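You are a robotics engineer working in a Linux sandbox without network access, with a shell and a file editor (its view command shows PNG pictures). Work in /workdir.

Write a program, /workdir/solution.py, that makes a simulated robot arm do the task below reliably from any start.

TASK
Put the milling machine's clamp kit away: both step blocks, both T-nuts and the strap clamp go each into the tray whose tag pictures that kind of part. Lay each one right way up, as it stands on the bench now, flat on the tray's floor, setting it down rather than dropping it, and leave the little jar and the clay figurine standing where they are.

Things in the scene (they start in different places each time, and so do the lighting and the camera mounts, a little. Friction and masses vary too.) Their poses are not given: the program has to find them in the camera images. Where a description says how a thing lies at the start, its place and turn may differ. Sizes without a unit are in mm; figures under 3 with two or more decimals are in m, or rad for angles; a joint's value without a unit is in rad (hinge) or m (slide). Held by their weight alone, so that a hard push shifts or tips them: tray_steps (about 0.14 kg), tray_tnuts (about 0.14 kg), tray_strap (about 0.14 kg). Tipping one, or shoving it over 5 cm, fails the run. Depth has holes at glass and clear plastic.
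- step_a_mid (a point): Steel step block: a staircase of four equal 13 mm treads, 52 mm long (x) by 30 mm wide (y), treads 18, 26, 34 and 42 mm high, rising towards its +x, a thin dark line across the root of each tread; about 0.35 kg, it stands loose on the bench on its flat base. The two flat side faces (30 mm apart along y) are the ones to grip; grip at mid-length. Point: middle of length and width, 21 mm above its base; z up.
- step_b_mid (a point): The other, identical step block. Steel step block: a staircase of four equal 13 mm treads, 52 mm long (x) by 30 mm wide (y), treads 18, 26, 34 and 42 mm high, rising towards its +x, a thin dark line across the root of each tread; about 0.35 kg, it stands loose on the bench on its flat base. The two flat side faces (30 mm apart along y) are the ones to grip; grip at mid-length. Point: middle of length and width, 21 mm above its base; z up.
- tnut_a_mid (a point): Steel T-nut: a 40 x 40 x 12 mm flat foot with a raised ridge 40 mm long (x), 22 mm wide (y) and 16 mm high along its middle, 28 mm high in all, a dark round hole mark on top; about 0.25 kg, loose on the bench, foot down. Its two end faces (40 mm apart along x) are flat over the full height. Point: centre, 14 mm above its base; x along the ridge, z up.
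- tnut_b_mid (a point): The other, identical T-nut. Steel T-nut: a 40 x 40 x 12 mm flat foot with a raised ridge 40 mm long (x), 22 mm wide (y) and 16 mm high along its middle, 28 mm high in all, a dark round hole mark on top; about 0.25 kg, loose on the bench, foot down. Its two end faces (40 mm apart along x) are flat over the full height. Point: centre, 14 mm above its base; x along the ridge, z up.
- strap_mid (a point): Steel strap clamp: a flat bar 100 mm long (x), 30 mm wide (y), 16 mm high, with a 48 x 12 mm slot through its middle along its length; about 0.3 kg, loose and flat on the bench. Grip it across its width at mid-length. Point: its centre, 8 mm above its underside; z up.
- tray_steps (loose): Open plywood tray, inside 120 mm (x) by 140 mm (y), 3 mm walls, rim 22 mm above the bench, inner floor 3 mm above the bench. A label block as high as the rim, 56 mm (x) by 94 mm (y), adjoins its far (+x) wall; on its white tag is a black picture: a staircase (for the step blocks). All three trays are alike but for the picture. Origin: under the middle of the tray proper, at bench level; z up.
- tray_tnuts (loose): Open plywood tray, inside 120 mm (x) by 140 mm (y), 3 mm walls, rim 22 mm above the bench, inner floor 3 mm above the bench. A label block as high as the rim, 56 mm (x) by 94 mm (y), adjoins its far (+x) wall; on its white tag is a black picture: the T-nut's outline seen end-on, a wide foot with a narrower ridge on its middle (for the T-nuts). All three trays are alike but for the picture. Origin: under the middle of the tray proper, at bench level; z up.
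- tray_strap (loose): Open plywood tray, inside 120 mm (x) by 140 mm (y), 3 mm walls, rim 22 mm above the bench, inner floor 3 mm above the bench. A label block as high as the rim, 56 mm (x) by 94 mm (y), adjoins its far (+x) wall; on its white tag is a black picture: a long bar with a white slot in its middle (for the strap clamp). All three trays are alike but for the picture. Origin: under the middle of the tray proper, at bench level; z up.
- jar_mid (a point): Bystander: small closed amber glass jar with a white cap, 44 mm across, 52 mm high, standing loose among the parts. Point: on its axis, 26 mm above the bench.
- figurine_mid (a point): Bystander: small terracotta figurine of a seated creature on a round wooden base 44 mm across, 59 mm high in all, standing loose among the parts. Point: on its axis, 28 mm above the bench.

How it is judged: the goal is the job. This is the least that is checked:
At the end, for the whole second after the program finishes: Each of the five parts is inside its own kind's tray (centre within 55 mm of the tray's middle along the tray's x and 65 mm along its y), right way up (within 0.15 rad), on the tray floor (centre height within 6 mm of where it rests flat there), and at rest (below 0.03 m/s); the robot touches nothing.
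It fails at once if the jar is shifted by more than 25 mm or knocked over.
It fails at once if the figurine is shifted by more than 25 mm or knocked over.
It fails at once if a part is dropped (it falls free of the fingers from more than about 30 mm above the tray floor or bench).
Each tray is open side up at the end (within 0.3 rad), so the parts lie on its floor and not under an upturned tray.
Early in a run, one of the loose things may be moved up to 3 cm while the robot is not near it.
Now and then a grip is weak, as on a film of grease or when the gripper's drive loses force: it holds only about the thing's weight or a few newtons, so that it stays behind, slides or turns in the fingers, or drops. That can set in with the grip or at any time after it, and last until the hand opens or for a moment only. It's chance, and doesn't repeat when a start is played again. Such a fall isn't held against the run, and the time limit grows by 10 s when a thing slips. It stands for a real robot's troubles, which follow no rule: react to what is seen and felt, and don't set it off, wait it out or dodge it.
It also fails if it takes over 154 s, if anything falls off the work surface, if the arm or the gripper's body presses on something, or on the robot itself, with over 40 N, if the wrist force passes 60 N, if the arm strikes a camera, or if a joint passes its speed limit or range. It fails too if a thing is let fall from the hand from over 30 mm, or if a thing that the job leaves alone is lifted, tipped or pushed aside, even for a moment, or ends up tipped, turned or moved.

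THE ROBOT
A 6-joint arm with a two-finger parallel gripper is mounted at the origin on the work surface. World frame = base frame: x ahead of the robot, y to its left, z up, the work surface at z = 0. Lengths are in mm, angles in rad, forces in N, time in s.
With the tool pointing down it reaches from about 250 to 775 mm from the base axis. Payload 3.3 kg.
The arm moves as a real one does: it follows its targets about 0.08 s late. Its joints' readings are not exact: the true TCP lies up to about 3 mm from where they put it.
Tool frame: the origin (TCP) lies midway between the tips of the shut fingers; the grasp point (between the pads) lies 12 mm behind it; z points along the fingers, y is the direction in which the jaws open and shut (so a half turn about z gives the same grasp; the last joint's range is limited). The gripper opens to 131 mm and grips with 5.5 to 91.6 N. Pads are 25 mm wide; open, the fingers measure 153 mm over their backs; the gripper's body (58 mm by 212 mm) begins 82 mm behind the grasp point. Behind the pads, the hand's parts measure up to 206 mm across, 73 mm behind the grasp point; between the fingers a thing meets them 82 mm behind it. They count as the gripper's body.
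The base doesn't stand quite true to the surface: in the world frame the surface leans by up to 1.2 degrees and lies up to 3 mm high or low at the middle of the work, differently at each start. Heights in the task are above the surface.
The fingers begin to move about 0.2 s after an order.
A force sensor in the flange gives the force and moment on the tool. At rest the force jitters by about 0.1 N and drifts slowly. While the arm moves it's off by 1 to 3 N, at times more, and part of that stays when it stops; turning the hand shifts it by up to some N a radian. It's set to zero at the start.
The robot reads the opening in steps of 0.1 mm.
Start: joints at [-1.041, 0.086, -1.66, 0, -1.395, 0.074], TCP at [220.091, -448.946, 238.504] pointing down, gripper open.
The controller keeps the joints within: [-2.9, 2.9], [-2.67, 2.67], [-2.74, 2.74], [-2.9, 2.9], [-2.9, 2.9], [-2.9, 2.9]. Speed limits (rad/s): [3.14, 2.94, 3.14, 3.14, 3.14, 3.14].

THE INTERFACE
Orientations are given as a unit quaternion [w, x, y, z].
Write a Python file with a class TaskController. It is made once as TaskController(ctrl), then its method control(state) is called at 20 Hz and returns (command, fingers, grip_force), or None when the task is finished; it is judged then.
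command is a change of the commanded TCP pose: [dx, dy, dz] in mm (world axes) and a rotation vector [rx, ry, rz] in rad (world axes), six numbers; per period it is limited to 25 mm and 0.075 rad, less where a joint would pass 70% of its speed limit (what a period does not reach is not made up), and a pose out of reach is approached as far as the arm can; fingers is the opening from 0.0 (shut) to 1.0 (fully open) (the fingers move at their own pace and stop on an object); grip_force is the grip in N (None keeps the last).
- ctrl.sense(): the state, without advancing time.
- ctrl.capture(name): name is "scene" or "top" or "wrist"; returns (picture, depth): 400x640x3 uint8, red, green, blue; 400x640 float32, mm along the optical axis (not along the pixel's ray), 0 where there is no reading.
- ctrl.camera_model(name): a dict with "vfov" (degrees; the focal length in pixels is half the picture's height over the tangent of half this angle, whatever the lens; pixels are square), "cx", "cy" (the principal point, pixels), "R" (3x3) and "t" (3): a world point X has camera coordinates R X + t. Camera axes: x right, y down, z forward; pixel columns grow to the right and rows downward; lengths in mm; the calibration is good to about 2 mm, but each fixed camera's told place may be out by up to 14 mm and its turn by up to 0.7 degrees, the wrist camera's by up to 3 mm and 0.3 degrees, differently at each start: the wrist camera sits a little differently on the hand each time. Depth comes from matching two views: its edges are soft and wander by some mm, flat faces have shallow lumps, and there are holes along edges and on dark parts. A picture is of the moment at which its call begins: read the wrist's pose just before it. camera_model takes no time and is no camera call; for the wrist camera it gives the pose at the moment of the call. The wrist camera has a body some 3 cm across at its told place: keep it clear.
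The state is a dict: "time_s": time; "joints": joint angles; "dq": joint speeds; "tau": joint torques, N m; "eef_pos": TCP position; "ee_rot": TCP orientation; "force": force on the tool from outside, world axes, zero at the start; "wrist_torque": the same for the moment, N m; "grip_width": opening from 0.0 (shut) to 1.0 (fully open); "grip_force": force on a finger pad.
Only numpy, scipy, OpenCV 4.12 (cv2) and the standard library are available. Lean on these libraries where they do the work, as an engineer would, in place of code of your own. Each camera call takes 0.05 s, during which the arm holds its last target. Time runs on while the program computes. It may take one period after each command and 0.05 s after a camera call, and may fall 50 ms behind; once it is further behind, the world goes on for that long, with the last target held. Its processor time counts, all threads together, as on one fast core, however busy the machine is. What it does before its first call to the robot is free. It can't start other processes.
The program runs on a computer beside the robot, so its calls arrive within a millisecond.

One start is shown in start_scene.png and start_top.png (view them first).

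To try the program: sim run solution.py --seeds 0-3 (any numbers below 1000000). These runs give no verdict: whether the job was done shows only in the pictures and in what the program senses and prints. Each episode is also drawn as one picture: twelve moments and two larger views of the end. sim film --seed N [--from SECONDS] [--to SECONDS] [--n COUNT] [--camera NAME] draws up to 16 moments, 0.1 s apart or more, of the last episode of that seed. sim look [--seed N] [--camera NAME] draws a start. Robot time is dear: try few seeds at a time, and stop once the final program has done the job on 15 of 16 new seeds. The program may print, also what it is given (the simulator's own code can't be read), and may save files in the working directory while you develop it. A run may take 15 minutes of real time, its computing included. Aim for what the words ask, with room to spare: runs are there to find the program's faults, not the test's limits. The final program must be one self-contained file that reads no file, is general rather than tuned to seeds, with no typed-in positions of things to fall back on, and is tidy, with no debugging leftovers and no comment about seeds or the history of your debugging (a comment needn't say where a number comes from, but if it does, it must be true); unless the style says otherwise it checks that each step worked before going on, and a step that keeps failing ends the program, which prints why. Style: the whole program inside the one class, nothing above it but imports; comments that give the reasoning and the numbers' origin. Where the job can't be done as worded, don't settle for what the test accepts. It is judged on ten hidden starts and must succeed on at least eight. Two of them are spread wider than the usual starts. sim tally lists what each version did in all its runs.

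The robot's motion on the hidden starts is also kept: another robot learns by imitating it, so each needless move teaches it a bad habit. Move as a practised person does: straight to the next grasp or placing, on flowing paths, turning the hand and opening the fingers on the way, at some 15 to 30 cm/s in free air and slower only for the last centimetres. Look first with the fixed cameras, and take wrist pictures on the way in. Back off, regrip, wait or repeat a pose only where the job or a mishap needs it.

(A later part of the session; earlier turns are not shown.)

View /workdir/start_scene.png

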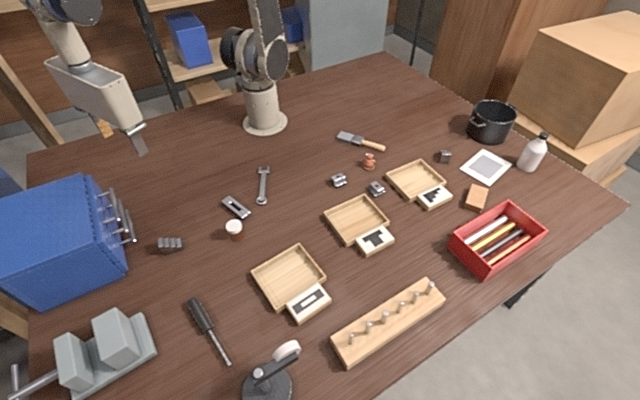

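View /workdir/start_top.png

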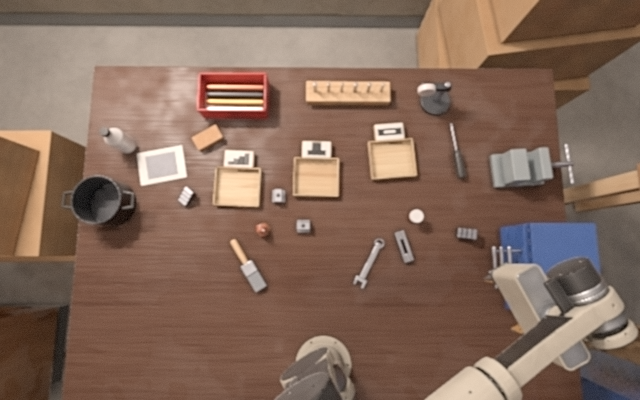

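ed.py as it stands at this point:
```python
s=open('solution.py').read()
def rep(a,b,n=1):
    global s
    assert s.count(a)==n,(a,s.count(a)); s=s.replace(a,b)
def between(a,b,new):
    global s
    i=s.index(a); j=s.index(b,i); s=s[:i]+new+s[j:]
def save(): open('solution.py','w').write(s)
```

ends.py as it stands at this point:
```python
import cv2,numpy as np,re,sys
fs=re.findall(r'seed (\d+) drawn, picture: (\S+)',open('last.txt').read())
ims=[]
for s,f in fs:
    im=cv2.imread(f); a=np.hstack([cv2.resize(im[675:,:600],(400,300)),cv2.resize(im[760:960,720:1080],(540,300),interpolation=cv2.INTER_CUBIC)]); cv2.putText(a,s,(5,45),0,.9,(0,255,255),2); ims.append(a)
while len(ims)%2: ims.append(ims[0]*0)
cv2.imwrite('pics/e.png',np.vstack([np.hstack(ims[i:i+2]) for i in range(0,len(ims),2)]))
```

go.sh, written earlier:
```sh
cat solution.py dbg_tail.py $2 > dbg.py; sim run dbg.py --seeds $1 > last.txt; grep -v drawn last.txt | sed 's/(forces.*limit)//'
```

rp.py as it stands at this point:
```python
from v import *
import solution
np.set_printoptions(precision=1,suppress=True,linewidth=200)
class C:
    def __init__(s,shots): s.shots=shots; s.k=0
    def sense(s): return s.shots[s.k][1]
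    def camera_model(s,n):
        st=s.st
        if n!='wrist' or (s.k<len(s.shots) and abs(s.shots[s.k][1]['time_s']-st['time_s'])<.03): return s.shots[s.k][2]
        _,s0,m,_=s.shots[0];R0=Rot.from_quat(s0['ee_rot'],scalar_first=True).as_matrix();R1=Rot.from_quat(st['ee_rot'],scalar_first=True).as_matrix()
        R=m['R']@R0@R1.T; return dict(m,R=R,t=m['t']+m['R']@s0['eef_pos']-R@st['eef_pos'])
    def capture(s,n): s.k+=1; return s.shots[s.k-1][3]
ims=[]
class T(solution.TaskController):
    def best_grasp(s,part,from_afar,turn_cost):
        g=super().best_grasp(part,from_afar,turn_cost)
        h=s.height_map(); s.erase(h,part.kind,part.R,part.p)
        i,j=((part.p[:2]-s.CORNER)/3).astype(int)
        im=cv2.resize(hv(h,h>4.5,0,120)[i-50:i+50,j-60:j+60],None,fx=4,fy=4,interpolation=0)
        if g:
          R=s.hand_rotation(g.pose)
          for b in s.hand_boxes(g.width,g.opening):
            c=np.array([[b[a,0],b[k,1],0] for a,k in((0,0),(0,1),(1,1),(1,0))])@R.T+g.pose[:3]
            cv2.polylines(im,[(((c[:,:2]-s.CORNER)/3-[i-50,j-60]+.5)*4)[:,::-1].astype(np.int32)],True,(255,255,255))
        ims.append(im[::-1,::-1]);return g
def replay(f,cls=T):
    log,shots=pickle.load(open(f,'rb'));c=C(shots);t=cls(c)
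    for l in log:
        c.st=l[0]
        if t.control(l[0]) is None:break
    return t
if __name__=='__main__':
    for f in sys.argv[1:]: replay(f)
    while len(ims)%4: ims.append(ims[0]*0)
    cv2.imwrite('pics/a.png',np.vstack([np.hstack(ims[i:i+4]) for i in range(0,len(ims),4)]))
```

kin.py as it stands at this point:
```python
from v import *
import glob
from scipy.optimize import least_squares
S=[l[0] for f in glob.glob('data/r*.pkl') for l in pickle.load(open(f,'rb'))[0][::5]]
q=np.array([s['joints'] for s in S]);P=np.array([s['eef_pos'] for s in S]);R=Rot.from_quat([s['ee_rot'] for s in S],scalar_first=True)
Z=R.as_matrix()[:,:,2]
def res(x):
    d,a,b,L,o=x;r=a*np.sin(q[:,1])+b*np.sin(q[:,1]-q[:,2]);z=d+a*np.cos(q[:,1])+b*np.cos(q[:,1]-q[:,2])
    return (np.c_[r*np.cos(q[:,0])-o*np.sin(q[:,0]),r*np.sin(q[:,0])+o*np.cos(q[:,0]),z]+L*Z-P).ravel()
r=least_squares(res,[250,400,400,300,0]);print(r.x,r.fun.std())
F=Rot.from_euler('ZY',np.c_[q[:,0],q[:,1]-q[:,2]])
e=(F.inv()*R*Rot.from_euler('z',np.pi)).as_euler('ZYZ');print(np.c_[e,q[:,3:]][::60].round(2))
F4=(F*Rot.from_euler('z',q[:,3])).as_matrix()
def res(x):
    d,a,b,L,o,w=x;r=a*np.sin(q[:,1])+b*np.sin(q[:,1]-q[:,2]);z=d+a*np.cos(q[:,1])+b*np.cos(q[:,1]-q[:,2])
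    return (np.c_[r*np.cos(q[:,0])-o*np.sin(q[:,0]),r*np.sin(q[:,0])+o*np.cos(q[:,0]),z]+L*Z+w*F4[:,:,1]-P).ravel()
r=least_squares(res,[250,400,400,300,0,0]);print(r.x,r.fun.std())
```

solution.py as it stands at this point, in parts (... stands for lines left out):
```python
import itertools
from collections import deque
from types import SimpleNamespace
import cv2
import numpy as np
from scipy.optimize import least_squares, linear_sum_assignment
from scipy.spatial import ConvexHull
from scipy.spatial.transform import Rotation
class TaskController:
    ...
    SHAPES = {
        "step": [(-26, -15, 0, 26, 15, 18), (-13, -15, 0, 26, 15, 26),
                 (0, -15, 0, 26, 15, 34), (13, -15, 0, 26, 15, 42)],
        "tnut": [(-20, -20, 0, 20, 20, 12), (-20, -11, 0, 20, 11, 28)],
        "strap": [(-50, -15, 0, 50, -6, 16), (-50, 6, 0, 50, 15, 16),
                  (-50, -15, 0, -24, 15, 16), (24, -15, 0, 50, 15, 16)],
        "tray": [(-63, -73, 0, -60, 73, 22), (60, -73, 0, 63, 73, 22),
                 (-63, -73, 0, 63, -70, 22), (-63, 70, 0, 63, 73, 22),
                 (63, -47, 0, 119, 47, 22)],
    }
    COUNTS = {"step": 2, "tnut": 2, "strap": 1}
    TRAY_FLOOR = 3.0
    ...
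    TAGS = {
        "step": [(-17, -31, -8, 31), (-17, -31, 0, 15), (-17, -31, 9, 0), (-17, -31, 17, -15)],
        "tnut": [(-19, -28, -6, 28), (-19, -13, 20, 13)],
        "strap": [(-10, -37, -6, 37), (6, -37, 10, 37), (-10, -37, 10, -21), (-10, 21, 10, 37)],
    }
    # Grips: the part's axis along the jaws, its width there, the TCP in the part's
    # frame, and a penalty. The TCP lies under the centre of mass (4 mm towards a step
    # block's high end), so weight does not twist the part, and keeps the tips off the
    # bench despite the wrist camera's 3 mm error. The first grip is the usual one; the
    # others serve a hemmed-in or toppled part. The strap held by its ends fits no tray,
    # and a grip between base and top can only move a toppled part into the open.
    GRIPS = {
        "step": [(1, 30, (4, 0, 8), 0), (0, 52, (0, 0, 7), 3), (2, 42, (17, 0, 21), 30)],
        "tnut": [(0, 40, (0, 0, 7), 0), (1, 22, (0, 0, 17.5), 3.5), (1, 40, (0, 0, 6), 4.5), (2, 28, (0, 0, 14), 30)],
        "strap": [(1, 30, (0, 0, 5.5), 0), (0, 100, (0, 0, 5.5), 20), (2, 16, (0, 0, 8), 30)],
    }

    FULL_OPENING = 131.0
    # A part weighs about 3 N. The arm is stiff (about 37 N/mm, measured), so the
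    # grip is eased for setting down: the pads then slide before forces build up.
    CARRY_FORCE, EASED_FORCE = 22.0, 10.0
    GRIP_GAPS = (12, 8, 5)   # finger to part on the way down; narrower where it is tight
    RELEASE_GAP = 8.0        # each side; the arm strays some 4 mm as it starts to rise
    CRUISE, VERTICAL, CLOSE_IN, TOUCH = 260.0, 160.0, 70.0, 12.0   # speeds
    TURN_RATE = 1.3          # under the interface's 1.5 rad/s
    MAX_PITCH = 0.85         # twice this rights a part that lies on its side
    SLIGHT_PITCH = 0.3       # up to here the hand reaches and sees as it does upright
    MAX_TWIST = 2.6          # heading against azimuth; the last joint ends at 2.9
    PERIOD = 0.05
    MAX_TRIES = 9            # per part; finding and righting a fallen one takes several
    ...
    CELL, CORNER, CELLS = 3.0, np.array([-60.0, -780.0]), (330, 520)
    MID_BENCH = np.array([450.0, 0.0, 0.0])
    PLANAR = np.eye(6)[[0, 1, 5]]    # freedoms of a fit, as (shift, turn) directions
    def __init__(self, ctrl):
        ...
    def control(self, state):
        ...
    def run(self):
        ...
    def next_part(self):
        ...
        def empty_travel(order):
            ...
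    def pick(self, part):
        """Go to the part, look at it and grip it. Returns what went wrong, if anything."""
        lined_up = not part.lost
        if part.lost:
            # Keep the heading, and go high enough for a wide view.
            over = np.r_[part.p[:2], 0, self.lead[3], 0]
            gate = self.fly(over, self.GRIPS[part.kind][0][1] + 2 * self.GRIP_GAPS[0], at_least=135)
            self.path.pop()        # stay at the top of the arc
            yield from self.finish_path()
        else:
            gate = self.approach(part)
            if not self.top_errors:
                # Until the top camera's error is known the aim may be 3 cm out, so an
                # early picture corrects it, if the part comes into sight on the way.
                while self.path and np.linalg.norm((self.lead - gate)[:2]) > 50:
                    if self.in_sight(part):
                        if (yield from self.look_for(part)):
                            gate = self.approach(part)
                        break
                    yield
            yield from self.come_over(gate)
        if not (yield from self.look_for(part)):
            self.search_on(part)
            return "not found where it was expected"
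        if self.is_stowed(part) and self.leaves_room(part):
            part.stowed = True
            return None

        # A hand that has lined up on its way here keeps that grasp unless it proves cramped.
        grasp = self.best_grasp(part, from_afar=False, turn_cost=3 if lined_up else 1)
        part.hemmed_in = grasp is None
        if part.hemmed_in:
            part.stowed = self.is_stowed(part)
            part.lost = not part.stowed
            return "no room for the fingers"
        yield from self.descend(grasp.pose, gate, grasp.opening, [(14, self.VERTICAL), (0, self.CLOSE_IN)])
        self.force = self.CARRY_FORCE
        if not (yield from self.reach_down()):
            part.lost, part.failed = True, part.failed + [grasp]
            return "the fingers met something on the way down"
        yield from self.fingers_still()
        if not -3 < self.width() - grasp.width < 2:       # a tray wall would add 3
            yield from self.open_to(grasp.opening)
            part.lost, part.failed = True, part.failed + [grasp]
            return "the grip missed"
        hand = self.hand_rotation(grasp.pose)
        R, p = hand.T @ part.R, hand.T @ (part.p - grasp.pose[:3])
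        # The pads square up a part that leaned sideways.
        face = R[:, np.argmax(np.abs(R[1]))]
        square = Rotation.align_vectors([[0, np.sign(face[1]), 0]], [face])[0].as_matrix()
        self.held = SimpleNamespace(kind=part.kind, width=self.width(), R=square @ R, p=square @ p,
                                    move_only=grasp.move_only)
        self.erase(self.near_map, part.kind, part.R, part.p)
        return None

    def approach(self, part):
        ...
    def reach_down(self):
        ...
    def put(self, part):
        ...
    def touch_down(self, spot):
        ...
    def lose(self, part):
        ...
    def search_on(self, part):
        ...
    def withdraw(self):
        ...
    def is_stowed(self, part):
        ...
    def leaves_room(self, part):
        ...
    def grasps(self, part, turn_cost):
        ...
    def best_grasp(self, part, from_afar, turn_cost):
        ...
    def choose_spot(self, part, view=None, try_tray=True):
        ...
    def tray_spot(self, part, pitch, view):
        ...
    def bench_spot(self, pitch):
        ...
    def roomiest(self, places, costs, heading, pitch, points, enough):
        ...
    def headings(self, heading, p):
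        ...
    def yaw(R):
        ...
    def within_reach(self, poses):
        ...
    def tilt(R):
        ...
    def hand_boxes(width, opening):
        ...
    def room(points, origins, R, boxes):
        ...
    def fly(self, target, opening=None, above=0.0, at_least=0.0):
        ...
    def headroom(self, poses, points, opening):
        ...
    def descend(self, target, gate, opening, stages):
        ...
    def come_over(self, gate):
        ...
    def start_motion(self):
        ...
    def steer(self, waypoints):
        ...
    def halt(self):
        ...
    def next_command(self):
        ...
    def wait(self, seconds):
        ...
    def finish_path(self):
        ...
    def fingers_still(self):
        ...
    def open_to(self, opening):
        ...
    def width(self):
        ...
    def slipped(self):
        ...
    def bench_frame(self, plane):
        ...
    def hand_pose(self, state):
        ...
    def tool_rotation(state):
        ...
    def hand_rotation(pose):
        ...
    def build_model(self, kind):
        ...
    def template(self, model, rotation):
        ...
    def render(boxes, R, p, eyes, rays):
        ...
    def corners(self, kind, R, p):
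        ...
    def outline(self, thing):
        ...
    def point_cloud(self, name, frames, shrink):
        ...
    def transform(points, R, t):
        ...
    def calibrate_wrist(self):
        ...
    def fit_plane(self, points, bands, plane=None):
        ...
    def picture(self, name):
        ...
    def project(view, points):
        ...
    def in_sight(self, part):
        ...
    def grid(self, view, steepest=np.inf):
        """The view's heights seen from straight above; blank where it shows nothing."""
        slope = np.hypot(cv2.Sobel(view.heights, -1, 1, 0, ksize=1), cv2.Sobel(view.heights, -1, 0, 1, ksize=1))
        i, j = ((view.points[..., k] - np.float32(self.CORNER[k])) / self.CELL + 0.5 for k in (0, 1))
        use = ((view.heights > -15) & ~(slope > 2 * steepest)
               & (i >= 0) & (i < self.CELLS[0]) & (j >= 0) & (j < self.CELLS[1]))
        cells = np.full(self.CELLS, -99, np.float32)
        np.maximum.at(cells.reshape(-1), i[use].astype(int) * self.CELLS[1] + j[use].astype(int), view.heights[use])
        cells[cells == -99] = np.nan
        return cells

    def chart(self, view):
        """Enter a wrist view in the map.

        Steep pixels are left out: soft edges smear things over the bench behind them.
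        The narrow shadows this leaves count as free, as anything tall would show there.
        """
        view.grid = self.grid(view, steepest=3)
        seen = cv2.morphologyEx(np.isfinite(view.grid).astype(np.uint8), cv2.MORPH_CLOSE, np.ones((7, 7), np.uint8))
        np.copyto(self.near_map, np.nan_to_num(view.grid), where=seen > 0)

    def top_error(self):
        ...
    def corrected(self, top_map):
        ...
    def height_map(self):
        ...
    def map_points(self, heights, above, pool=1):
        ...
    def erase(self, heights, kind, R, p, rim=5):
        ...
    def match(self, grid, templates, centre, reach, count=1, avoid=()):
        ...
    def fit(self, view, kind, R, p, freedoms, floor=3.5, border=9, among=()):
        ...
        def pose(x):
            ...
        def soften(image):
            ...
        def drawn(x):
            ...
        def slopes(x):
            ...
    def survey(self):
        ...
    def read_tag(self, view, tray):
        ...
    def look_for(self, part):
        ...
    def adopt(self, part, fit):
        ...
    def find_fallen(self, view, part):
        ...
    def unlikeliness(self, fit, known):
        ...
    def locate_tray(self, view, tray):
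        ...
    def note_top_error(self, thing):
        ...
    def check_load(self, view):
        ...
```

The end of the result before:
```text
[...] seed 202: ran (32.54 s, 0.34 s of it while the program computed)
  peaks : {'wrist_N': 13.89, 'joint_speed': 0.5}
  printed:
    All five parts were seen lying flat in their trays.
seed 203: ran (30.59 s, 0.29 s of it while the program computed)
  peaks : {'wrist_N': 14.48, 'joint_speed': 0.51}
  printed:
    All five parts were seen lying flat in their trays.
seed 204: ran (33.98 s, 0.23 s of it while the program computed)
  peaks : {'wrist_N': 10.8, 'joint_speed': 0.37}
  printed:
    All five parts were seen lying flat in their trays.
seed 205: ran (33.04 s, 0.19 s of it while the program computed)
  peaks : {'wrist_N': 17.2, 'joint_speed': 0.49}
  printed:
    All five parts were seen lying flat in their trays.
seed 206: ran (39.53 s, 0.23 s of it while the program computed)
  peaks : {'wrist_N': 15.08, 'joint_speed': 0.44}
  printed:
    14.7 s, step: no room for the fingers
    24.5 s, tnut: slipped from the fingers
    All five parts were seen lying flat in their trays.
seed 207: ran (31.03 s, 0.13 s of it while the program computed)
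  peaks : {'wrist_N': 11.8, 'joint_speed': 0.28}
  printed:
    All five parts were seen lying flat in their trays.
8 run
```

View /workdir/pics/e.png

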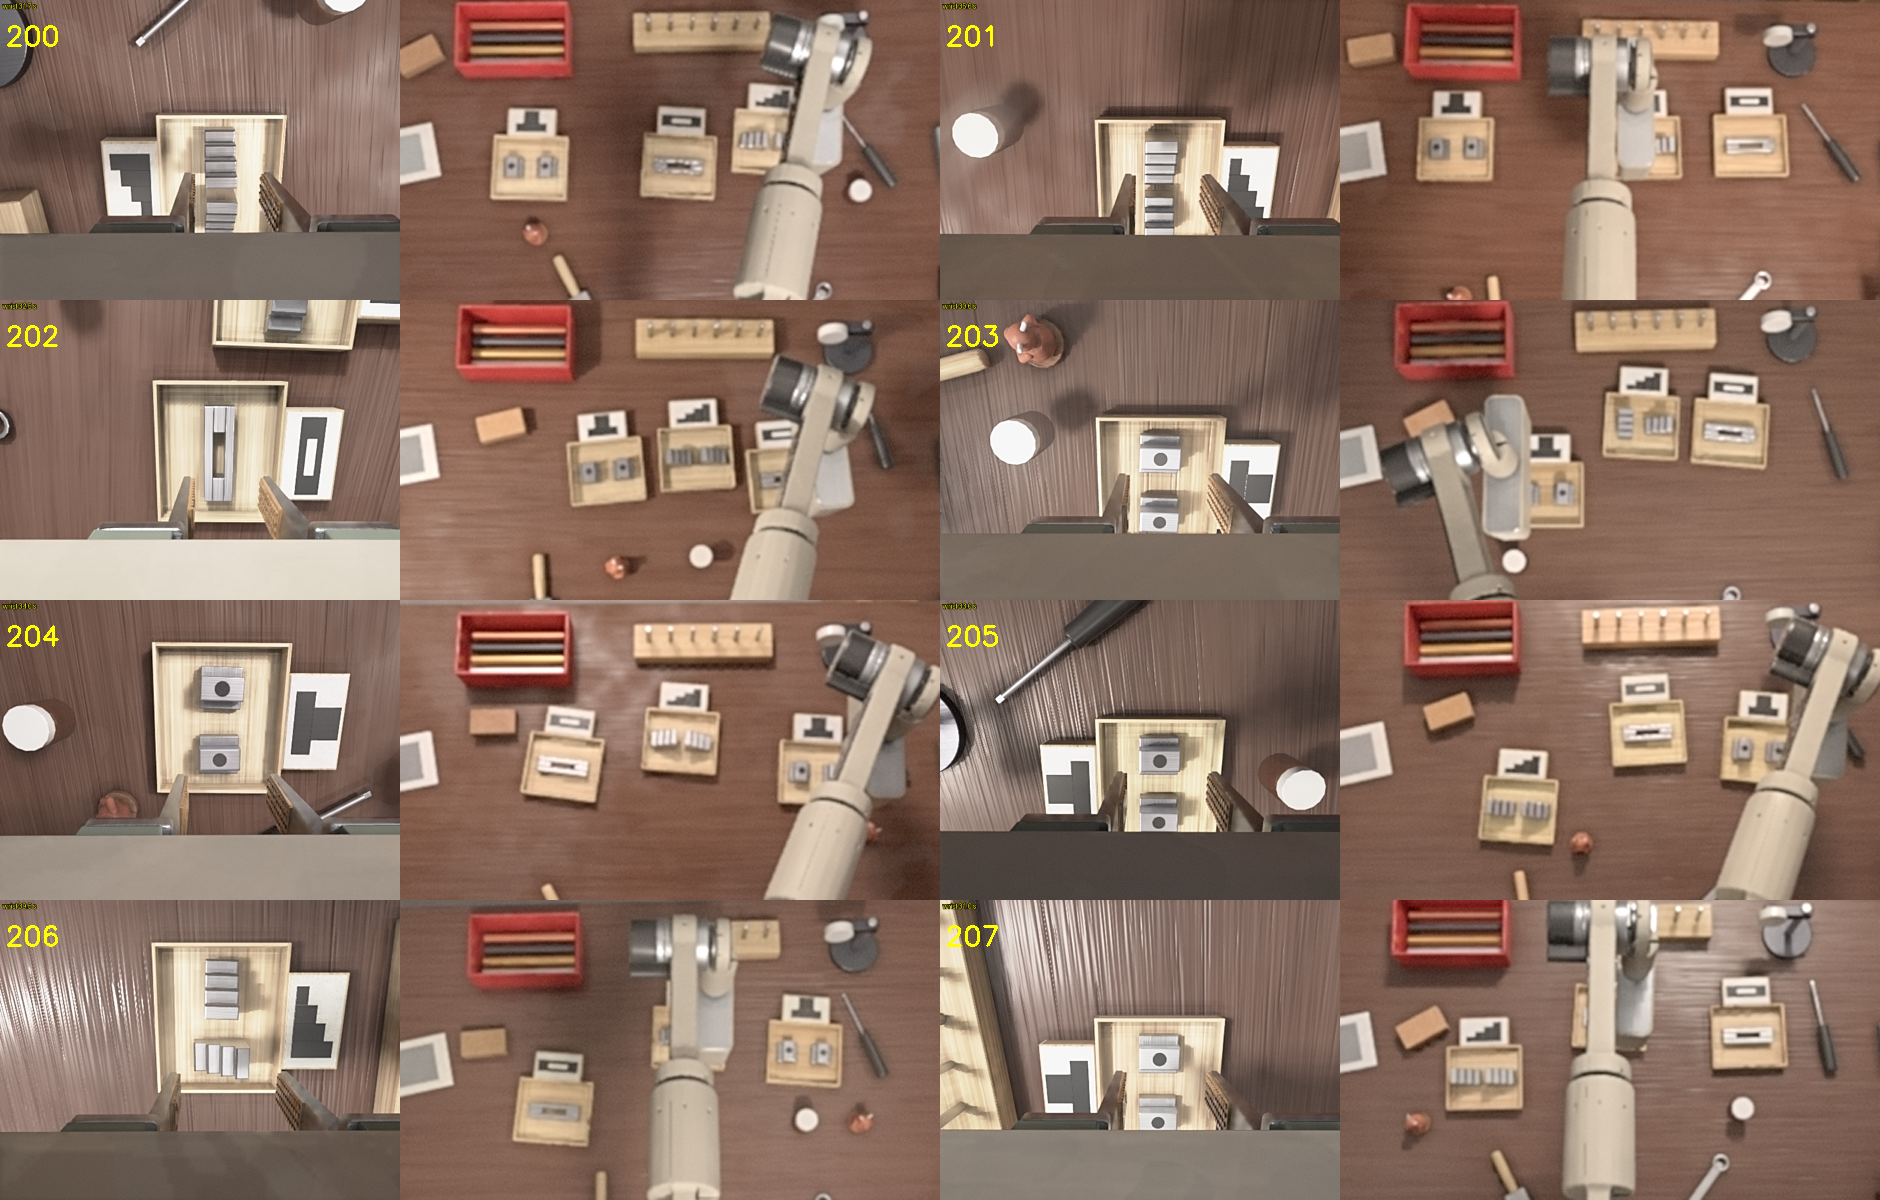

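```bash
cd /workdir; rm -f data/r*; sh go.sh 206; A=$(grep -o '/workdir/data/r[0-9]*' last.txt); sh go.sh 203;  B=$(grep -o '/workdir/data/r[0-9]*' last.txt); grep -hE "plan|grasp" $A.txt $B.txt; sed -i 's/ims.append(im\[::-1,::-1\]);return g/\n        if part.kind=="step": ims.append(im[::-1,::-1])\n        return g/' rp.py; python3 pl.py $A.pkl 10 40; python3 rp.py $A.pkl $B.pkl >/dev/null
```

View /workdir/pics/a.png

View /workdir/pics/b.png

```text
seed 206: ran (40.07 s, 0.17 s of it while the program computed)
  peaks : {'wrist_N': 15.5, 'joint_speed': 0.41}
  printed:
    /workdir/data/r5888
    9.7 s, step: slipped from the fingers
    25.4 s, tnut: slipped from the fingers
    All five parts were seen lying flat in their trays.
1 run
seed 203: ran (32.08 s, 0.23 s of it while the program computed)
  peaks : {'wrist_N': 15.2, 'joint_speed': 0.51}
  printed:
    /workdir/data/r8560
    25.1 s, tnut: slipped from the fingers
    All five parts were seen lying flat in their trays.
1 run
0.00 plan strap (array([ 389. , -165.6,    5.5,    0.2,    0. ]), 54) turn 1.27 topd [0. 0. 0.]
1.27 plan strap (array([ 391.2, -166. ,    5.5,    0.1,    0. ]), 54) turn 0.56 topd [ 2.2 -0.3  0. ]
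2.17 grasp strap (array([ 388.7, -165.6,    5.5,    0.1,    0. ]), 54) turn 0.00 topd [-0.3  0.1  0. ]
7.02 plan step (array([451.4, 392.7,   8. ,   1.2,   0. ]), 54) turn -0.29 topd [0. 0. 0.]
8.17 grasp step (array([451.8, 388.1,   8. ,   1.2,   0. ]), 54) turn 0.04 topd [ 0.2 -4.5  0. ]
10.52 grasp step (array([450.8, 387.2,   8.2,   1.3,   0. ]), 54) turn 0.03 topd [-1.4  6.7  0.2]
15.92 plan step (array([579.5, -10.9,   7. ,   0. ,   0. ]), 76) turn -1.49 topd [0. 0. 0.]
17.42 grasp step (array([578. , -11.9,   7. ,  -0.1,   0. ]), 76) turn -0.09 topd [-1.6 -1.   0. ]
21.77 plan tnut (array([359.2, 219.4,   7. ,   0.4,   0. ]), 64) turn 2.02 topd [0. 0. 0.]
23.92 grasp tnut (array([358.3, 219.9,   7. ,   0.5,   0. ]), 64) turn 0.10 topd [-0.9  0.5  0. ]
26.12 grasp tnut (array([357. , 219. ,   7. ,   0.5,   0. ]), 64) turn 0.00 topd [1.7 1.8 0. ]
31.72 plan tnut (array([480.5,  38.9,   7. ,   2.7,   0. ]), 64) turn 1.18 topd [0. 0. 0.]
33.42 grasp tnut (array([477.2,  38.3,   7. ,   2.5,   0. ]), 64) turn -0.13 topd [-3.3 -0.7  0. ]
0.00 plan strap (array([ 450.2, -188.2,    5.5,   -1.3,    0. ]), 54) turn -0.20 topd [0. 0. 0.]
2.23 grasp strap (array([ 450. , -207. ,    5.5,   -1.3,    0. ]), 54) turn 0.00 topd [ -0.2 -18.8   0. ]
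6.33 plan step (array([ 483.6, -339.1,    8. ,   -0.5,    0. ]), 54) turn 1.15 topd [0. 0. 0.]
7.68 grasp step (array([ 484.4, -336.2,    8. ,   -0.6,    0. ]), 54) turn -0.07 topd [0.9 3.1 0. ]
12.03 plan step (array([ 557.5, -111.9,    8. ,   -1. ,    0. ]), 54) turn 0.70 topd [0. 0. 0.]
13.03 grasp step (array([ 545.4, -107.2,    8. ,   -1.1,    0. ]), 54) turn -0.11 topd [-17.4  15.5   0. ]
16.78 plan tnut (array([450.3, -21. ,   7. ,  -1. ,   0. ]), 64) turn 0.61 topd [0. 0. 0.]
18.18 grasp tnut (array([452.2, -21.8,   7. ,  -1.1,   0. ]), 64) turn -0.08 topd [ 1.8 -0.7  0. ]
21.88 plan tnut (array([520.7, 320.7,   7. ,  -0.4,   0. ]), 64) turn 1.24 topd [0. 0. 0.]
23.33 grasp tnut (array([525.1, 317.5,   7. ,  -0.3,   0. ]), 64) turn 0.04 topd [ 4.4 -3.2  0. ]
25.88 grasp tnut (array([536.2, 294.4,   7.3,  -1. ,   0. ]), 64) turn -0.15 topd [ 4.5 -5.5  0.3]
```

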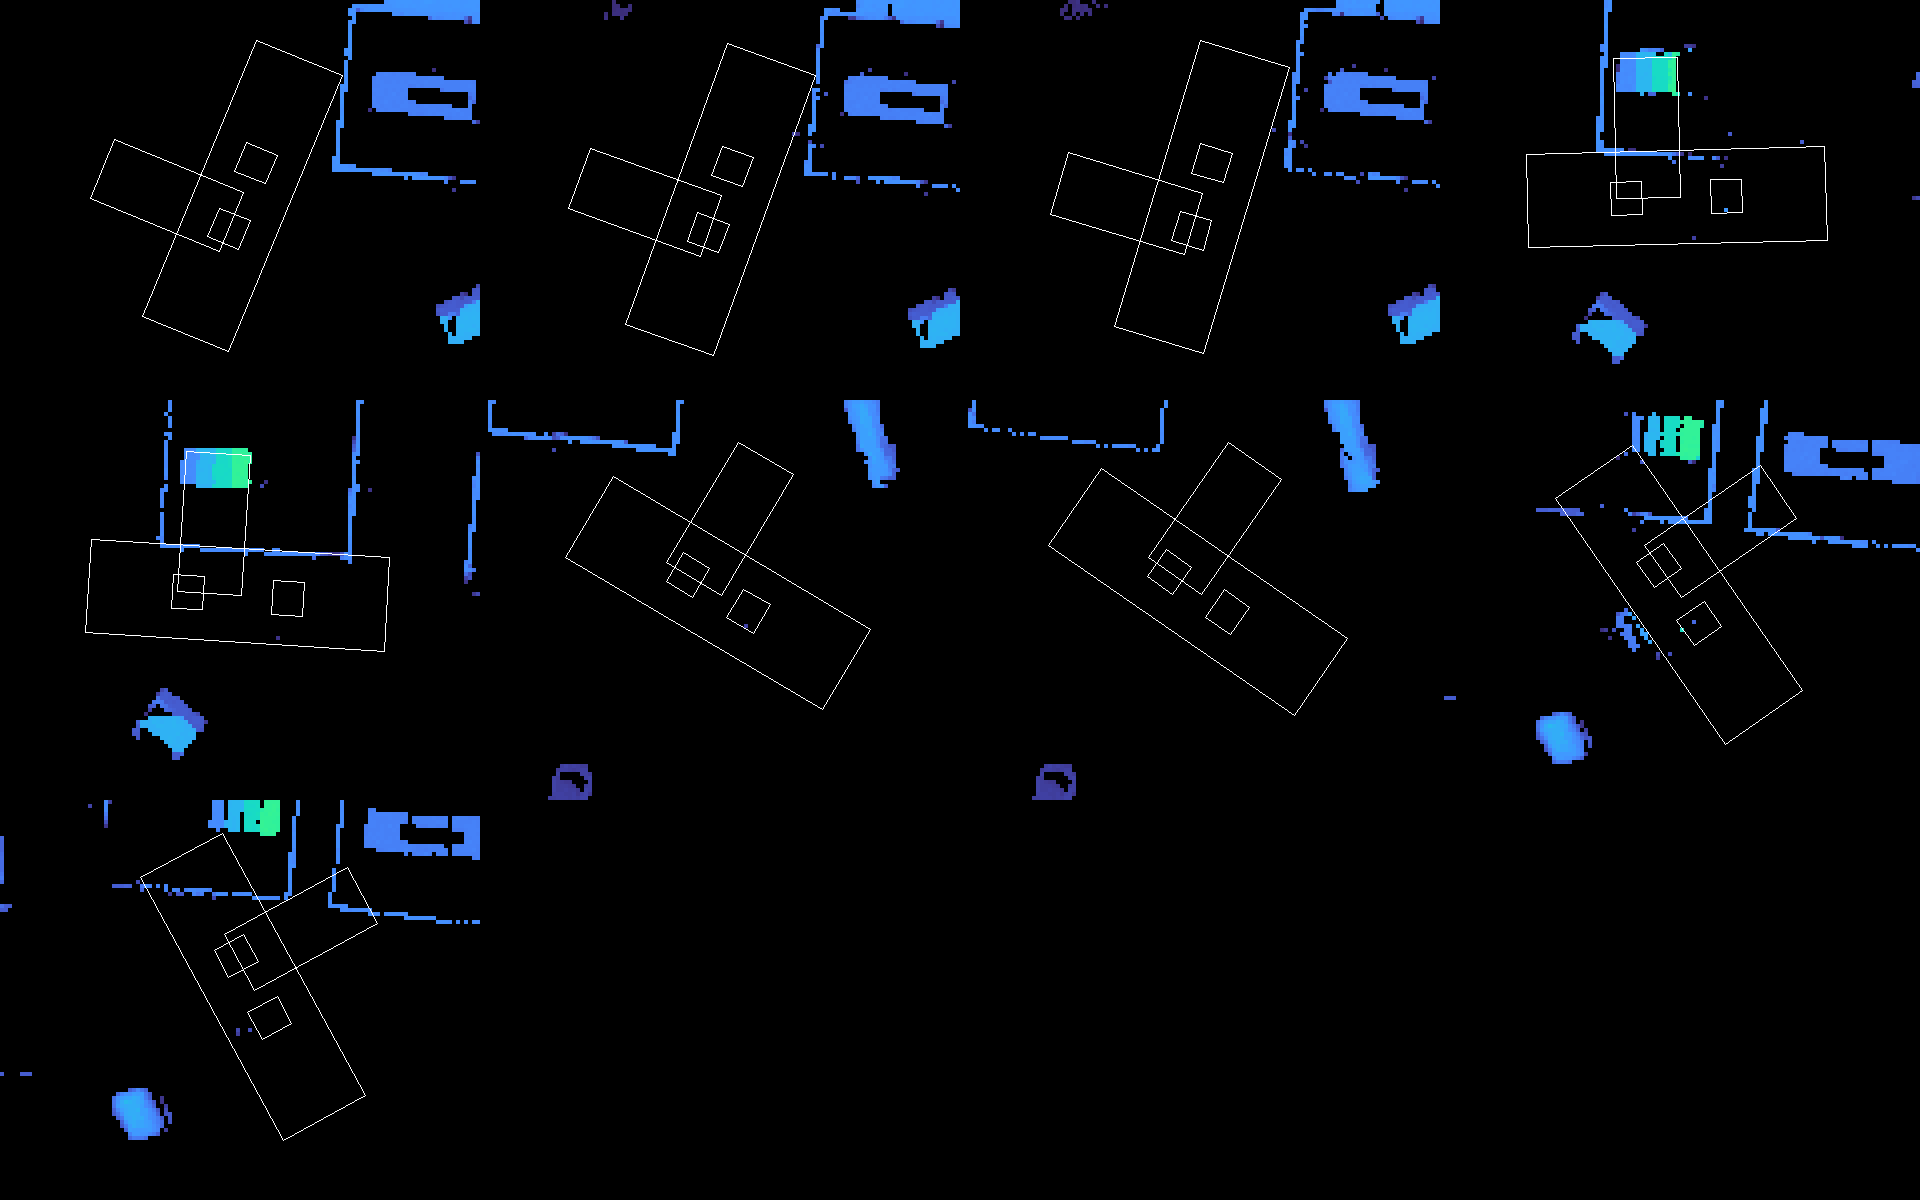

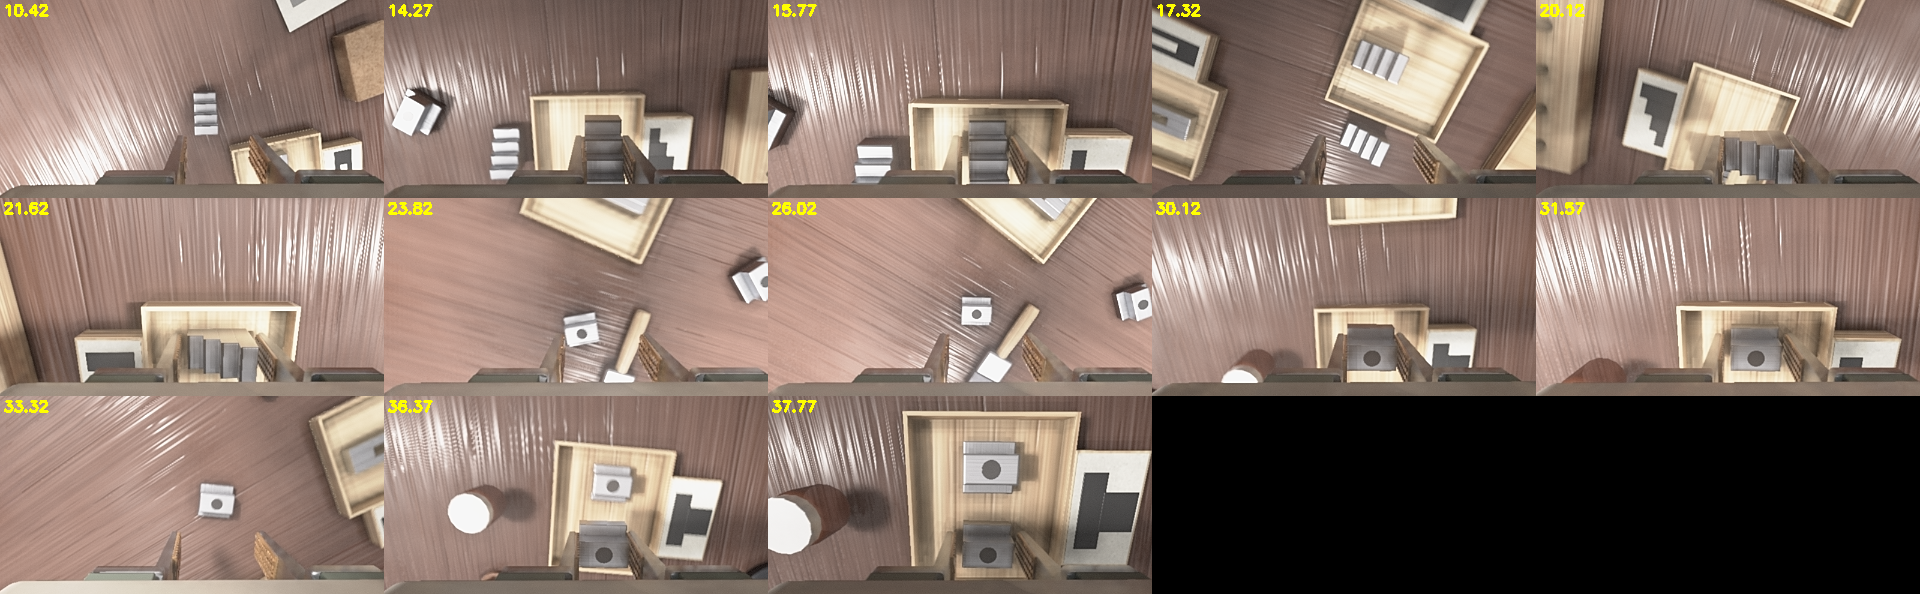

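```bash
cd /workdir; cat > sp.py <<'E'
from rp import *
import glob
tot=0;rim=0
for f in glob.glob('data/r*.pkl'):
    log,shots=pickle.load(open(f,'rb'));c=C(shots);t=solution.TaskController(c);t.state=c.st=log[0][0]
    t.calibrate_wrist();t.picture('wrist');t.survey()
    for k in range(6,len(shots)):
        c.k=k;c.st=shots[k][1]
        if c.st['grip_force']>1: continue
        v=t.picture('wrist');t.chart(v);m=(np.nan_to_num(v.grid)>6).astype(np.uint8)
        n,l,s,ce=cv2.connectedComponentsWithStats(m)
        xy=t.CORNER+3*ce[1:][s[1:,4]<=2][:,::-1]
        near=np.zeros(len(xy),bool)
        for tr in t.trays.values(): near|=(np.abs((np.c_[xy,np.zeros(len(xy))]-tr.p)@tr.R)[:,:2]<[140,100]).all(1)
        tot+=(~near).sum(); rim+=m.sum()
print('specks away from trays',tot,'cells',rim)
E
python3 sp.py; python3 - <<'E'
from ed import *
rep("~(slope > 2 * steepest)","(slope <= 2 * steepest)")
rep("Steep pixels are left out: soft edges smear","Steep pixels and those beside holes are left out: soft edges smear")
save()
E
python3 sp.py; grep -n -A8 "def chart" solution.py; python3 off.py | grep -E "step|tnut|strap|only|no tray" | cut -c1-45 | sed 's#/9.00##g' | paste - - -
```

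```text
specks away from trays 36 cells 20248
specks away from trays 8 cells 19552
909:    def chart(self, view):
910-        """Enter a wrist view in the map.
911-
912-        Steep pixels and those beside holes are left out: soft edges smear things over the bench behind them.
913-        The narrow shadows this leaves count as free, as anything tall would show there.
914-        """
915-        view.grid = self.grid(view, steepest=3)
916-        seen = cv2.morphologyEx(np.isfinite(view.grid).astype(np.uint8), cv2.MORPH_CLOSE, np.ones((7, 7), np.uint8))
917-        np.copyto(self.near_map, np.nan_to_num(view.grid), where=seen > 0)
   step 0.09 | 0.10 | 0.34 | 0	   tnut 0.10 | 0.15 | 0.47 | 0	   strap 0.19 | 0.67 | 0.68 | 
   step 0.09 | 0.18 | 0.37 | 0	   tnut 0.12 | 0.15 | 0.40 | 0	   strap 0.28 | 0.70 | 0.72 | 
   step 0.08 | 0.13 | 0.39 | 0	   tnut 0.09 | 0.12 | 0.42 | 0	   strap 0.22 | 0.65 | 0.70 | 
   step 0.13 | 0.14 | 0.38 | 0	   tnut 0.09 | 0.11 | 0.41 | 0	   strap 0.24 | 0.70 | 0.70 | 
   step 0.09 | 0.13 | 0.39 | 0	   tnut 0.08 | 0.10 | 0.43 | 0	   strap 0.22 | 0.69 | 0.73 | 
   step 0.09 | 0.16 | 0.38 | 0	   tnut 0.10 | 0.11 | 0.43 | 0	   strap 0.18 | 0.69 | 0.73 | 
   step 0.09 | 0.11 | 0.34 | 0	   tnut 0.15 | 0.17 | 0.43 | 0	   strap 0.18 | 0.71 | 0.73 | 
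   step 0.08 | 0.09 | 0.38 | 0	   tnut 0.10 | 0.13 | 0.40 | 0	   strap 0.15 | 0.71 | 0.75 | 
   step 0.14 | 0.16 | 0.37 | 0	   tnut 0.10 | 0.14 | 0.44 | 0	   strap 0.25 | 0.63 | 0.75 | 
   step 0.07 | 0.17 | 0.37 | 0	   tnut 0.08 | 0.11 | 0.41 | 0	   strap 0.25 | 0.71 | 0.74 |
```

```bash
cd /workdir; python3 - <<'E'
from ed import *
between("        Steep pixels and those","        seen = cv2.morph",'''        Soft edges smear things over the bench behind them, so steep pixels, those beside
        holes and lone specks are left out. The narrow shadows this leaves count as free,
        as anything tall would show there.
        """
        view.grid = self.grid(view, steepest=3)
        raised = view.grid > 4.5
        company = cv2.boxFilter(raised.astype(np.uint8), -1, (5, 5), normalize=False)
        view.grid[raised & (company <= 2)] = np.nan
''')
save()
E
python3 sp.py; sim run solution.py --seeds 300-307 > last.txt; grep -v drawn last.txt | sed 's/(forces.*limit)//'; python3 ends.py
```

View /workdir/pics/e.png

```text
specks away from trays 3 cells 19532
seed 300: ran (34.32 s, 0.32 s of it while the program computed)
  peaks : {'wrist_N': 13.42, 'joint_speed': 0.54}
  printed:
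    All five parts were seen lying flat in their trays.
seed 301: ran (33.67 s, 0.23 s of it while the program computed)
  peaks : {'wrist_N': 10.38, 'joint_speed': 0.43}
  printed:
    All five parts were seen lying flat in their trays.
seed 302: ran (32.03 s, 0.38 s of it while the program computed)
  peaks : {'wrist_N': 10.34, 'joint_speed': 0.5}
  printed:
    All five parts were seen lying flat in their trays.
seed 303: ran (31.98 s, 0.18 s of it while the program computed)
  peaks : {'wrist_N': 14.42, 'joint_speed': 0.51}
  printed:
    All five parts were seen lying flat in their trays.
seed 304: ran (33.32 s, 0.28 s of it while the program computed)
  peaks : {'wrist_N': 12.02, 'joint_speed': 0.48}
  printed:
    All five parts were seen lying flat in their trays.
seed 305: ran (34.64 s, 0.24 s of it while the program computed)
  peaks : {'wrist_N': 14.08, 'joint_speed': 0.56}
  printed:
    All five parts were seen lying flat in their trays.
seed 306: ran (30.99 s, 0.29 s of it while the program computed)
  peaks : {'wrist_N': 12.24, 'joint_speed': 0.46}
  printed:
    All five parts were seen lying flat in their trays.
seed 307: ran (35.53 s, 0.23 s of it while the program computed)
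  peaks : {'wrist_N': 16.53, 'joint_speed': 0.53}
  printed:
    All five parts were seen lying flat in their trays.
8 run
```

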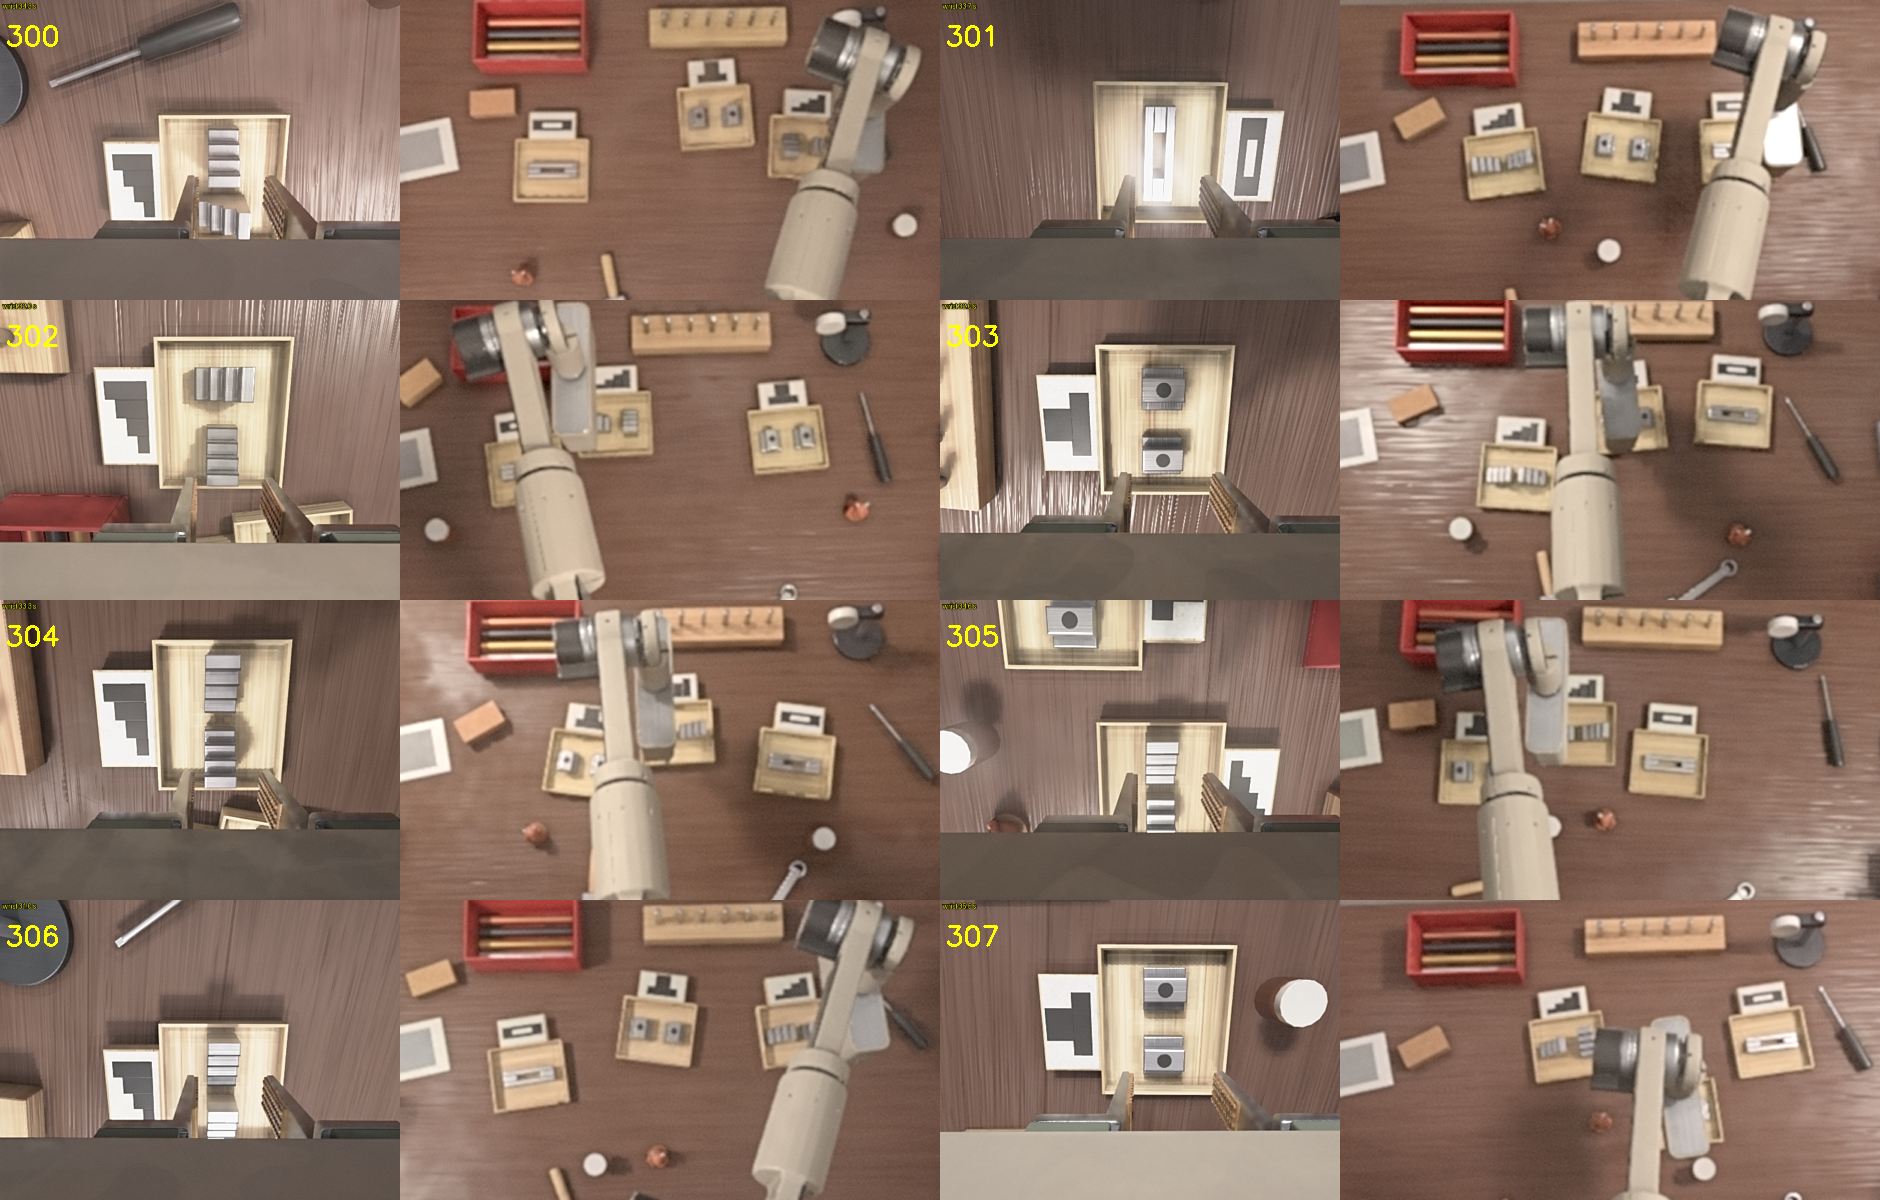

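```bash
cd /workdir; python3 - <<'E'
from ed import *
rep("(0, 52, (0, 0, 7), 3)","(0, 52, (0, 0, 7), 7)")
rep("(1, 22, (0, 0, 17.5), 3.5), (1, 40, (0, 0, 6), 4.5)","(1, 22, (0, 0, 17.5), 7), (1, 40, (0, 0, 6), 8)")
rep("turn_cost=3 if lined_up","turn_cost=4 if lined_up")
save()
E
sed -n 45,72p solution.py; awk 'length>120' solution.py; rm -f data/r*; sh go.sh 20-22 drop.py
```

```text
    }
    # Grips: the part's axis along the jaws, its width there, the TCP in the part's
    # frame, and a penalty. The TCP lies under the centre of mass (4 mm towards a step
    # block's high end), so weight does not twist the part, and keeps the tips off the
    # bench despite the wrist camera's 3 mm error. The first grip is the usual one; the
    # others serve a hemmed-in or toppled part. The strap held by its ends fits no tray,
    # and a grip between base and top can only move a toppled part into the open.
    GRIPS = {
        "step": [(1, 30, (4, 0, 8), 0), (0, 52, (0, 0, 7), 7), (2, 42, (17, 0, 21), 30)],
        "tnut": [(0, 40, (0, 0, 7), 0), (1, 22, (0, 0, 17.5), 7), (1, 40, (0, 0, 6), 8), (2, 28, (0, 0, 14), 30)],
        "strap": [(1, 30, (0, 0, 5.5), 0), (0, 100, (0, 0, 5.5), 20), (2, 16, (0, 0, 8), 30)],
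    }

    FULL_OPENING = 131.0
    # A part weighs about 3 N. The arm is stiff (about 37 N/mm, measured), so the
    # grip is eased for setting down: the pads then slide before forces build up.
    CARRY_FORCE, EASED_FORCE = 22.0, 10.0
    GRIP_GAPS = (12, 8, 5)   # finger to part on the way down; narrower where it is tight
    RELEASE_GAP = 8.0        # each side; the arm strays some 4 mm as it starts to rise
    CRUISE, VERTICAL, CLOSE_IN, TOUCH = 260.0, 160.0, 70.0, 12.0   # speeds
    TURN_RATE = 1.3          # under the interface's 1.5 rad/s
    MAX_PITCH = 0.85         # twice this rights a part that lies on its side
    SLIGHT_PITCH = 0.3       # up to here the hand reaches and sees as it does upright
    MAX_TWIST = 2.6          # heading against azimuth; the last joint ends at 2.9
    PERIOD = 0.05
    MAX_TRIES = 9            # per part; finding and righting a fallen one takes several

    # Height maps: 3 mm cells (about one top-camera pixel) over the arm's reach.
seed 20: ran (146.32 s, 2.42 s of it while the program computed)
  peaks : {'wrist_N': 16.72, 'joint_speed': 0.7}
  printed:
    /workdir/data/r26214
    5.3 s, tnut: slipped from the fingers
    11.3 s, tnut: not yet flat in its tray
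    21.5 s, tnut: not yet flat in its tray
    32.4 s, tnut: no floor felt under it
    42.4 s, tnut: not yet flat in its tray
    54.0 s, tnut: slipped from the fingers
    59.1 s, tnut: not yet flat in its tray
    68.4 s, tnut: not yet flat in its tray
    78.7 s, tnut: not yet flat in its tray
    89.7 s, tnut: no floor felt under it
    99.6 s, strap: slipped from the fingers
    109.5 s, step: slipped from the fingers
    115.8 s, step: not yet flat in its tray
    129.1 s, step: slipped from the fingers
    134.8 s, step: not yet flat in its tray
    All five parts were seen lying flat in their trays.
seed 21: ran (130.06 s, 2.31 s of it while the program computed)
  peaks : {'wrist_N': 17.58, 'joint_speed': 0.7}
  printed:
    /workdir/data/r26212
    7.2 s, tnut: slipped from the fingers
    11.6 s, tnut: slipped from the fingers
    22.0 s, tnut: not yet flat in its tray
    31.9 s, tnut: not yet flat in its tray
    43.3 s, step: slipped from the fingers
    49.1 s, strap: slipped from the fingers
    49.9 s, strap: not found where it was expected
    58.5 s, step: slipped from the fingers
    63.1 s, step: not yet flat in its tray
    72.0 s, step: not yet flat in its tray
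    78.4 s, tnut: slipped from the fingers
    83.7 s, tnut: not yet flat in its tray
    88.3 s, tnut: not yet flat in its tray
    92.9 s, tnut: not yet flat in its tray
    97.5 s, tnut: not yet flat in its tray
    102.0 s, tnut: not yet flat in its tray
    111.6 s, tnut: not yet flat in its tray
    121.6 s, tnut: not yet flat in its tray
    All five parts were seen lying flat in their trays.
seed 22: ran (94.24 s, 2.04 s of it while the program computed)
  peaks : {'wrist_N': 24.15, 'joint_speed': 0.7}
  printed:
    /workdir/data/r26215
    4.7 s, tnut: slipped from the fingers
    10.9 s, tnut: not yet flat in its tray
    19.5 s, tnut: not yet flat in its tray
    33.9 s, tnut: slipped from the fingers
    39.2 s, tnut: not yet flat in its tray
    48.3 s, tnut: not yet flat in its tray
    56.1 s, step: slipped from the fingers
    68.6 s, strap: slipped from the fingers
    77.5 s, step: slipped from the fingers
    82.3 s, step: not yet flat in its tray
    90.7 s, step: not yet flat in its tray
    All five parts were seen lying flat in their trays.
3 run
```

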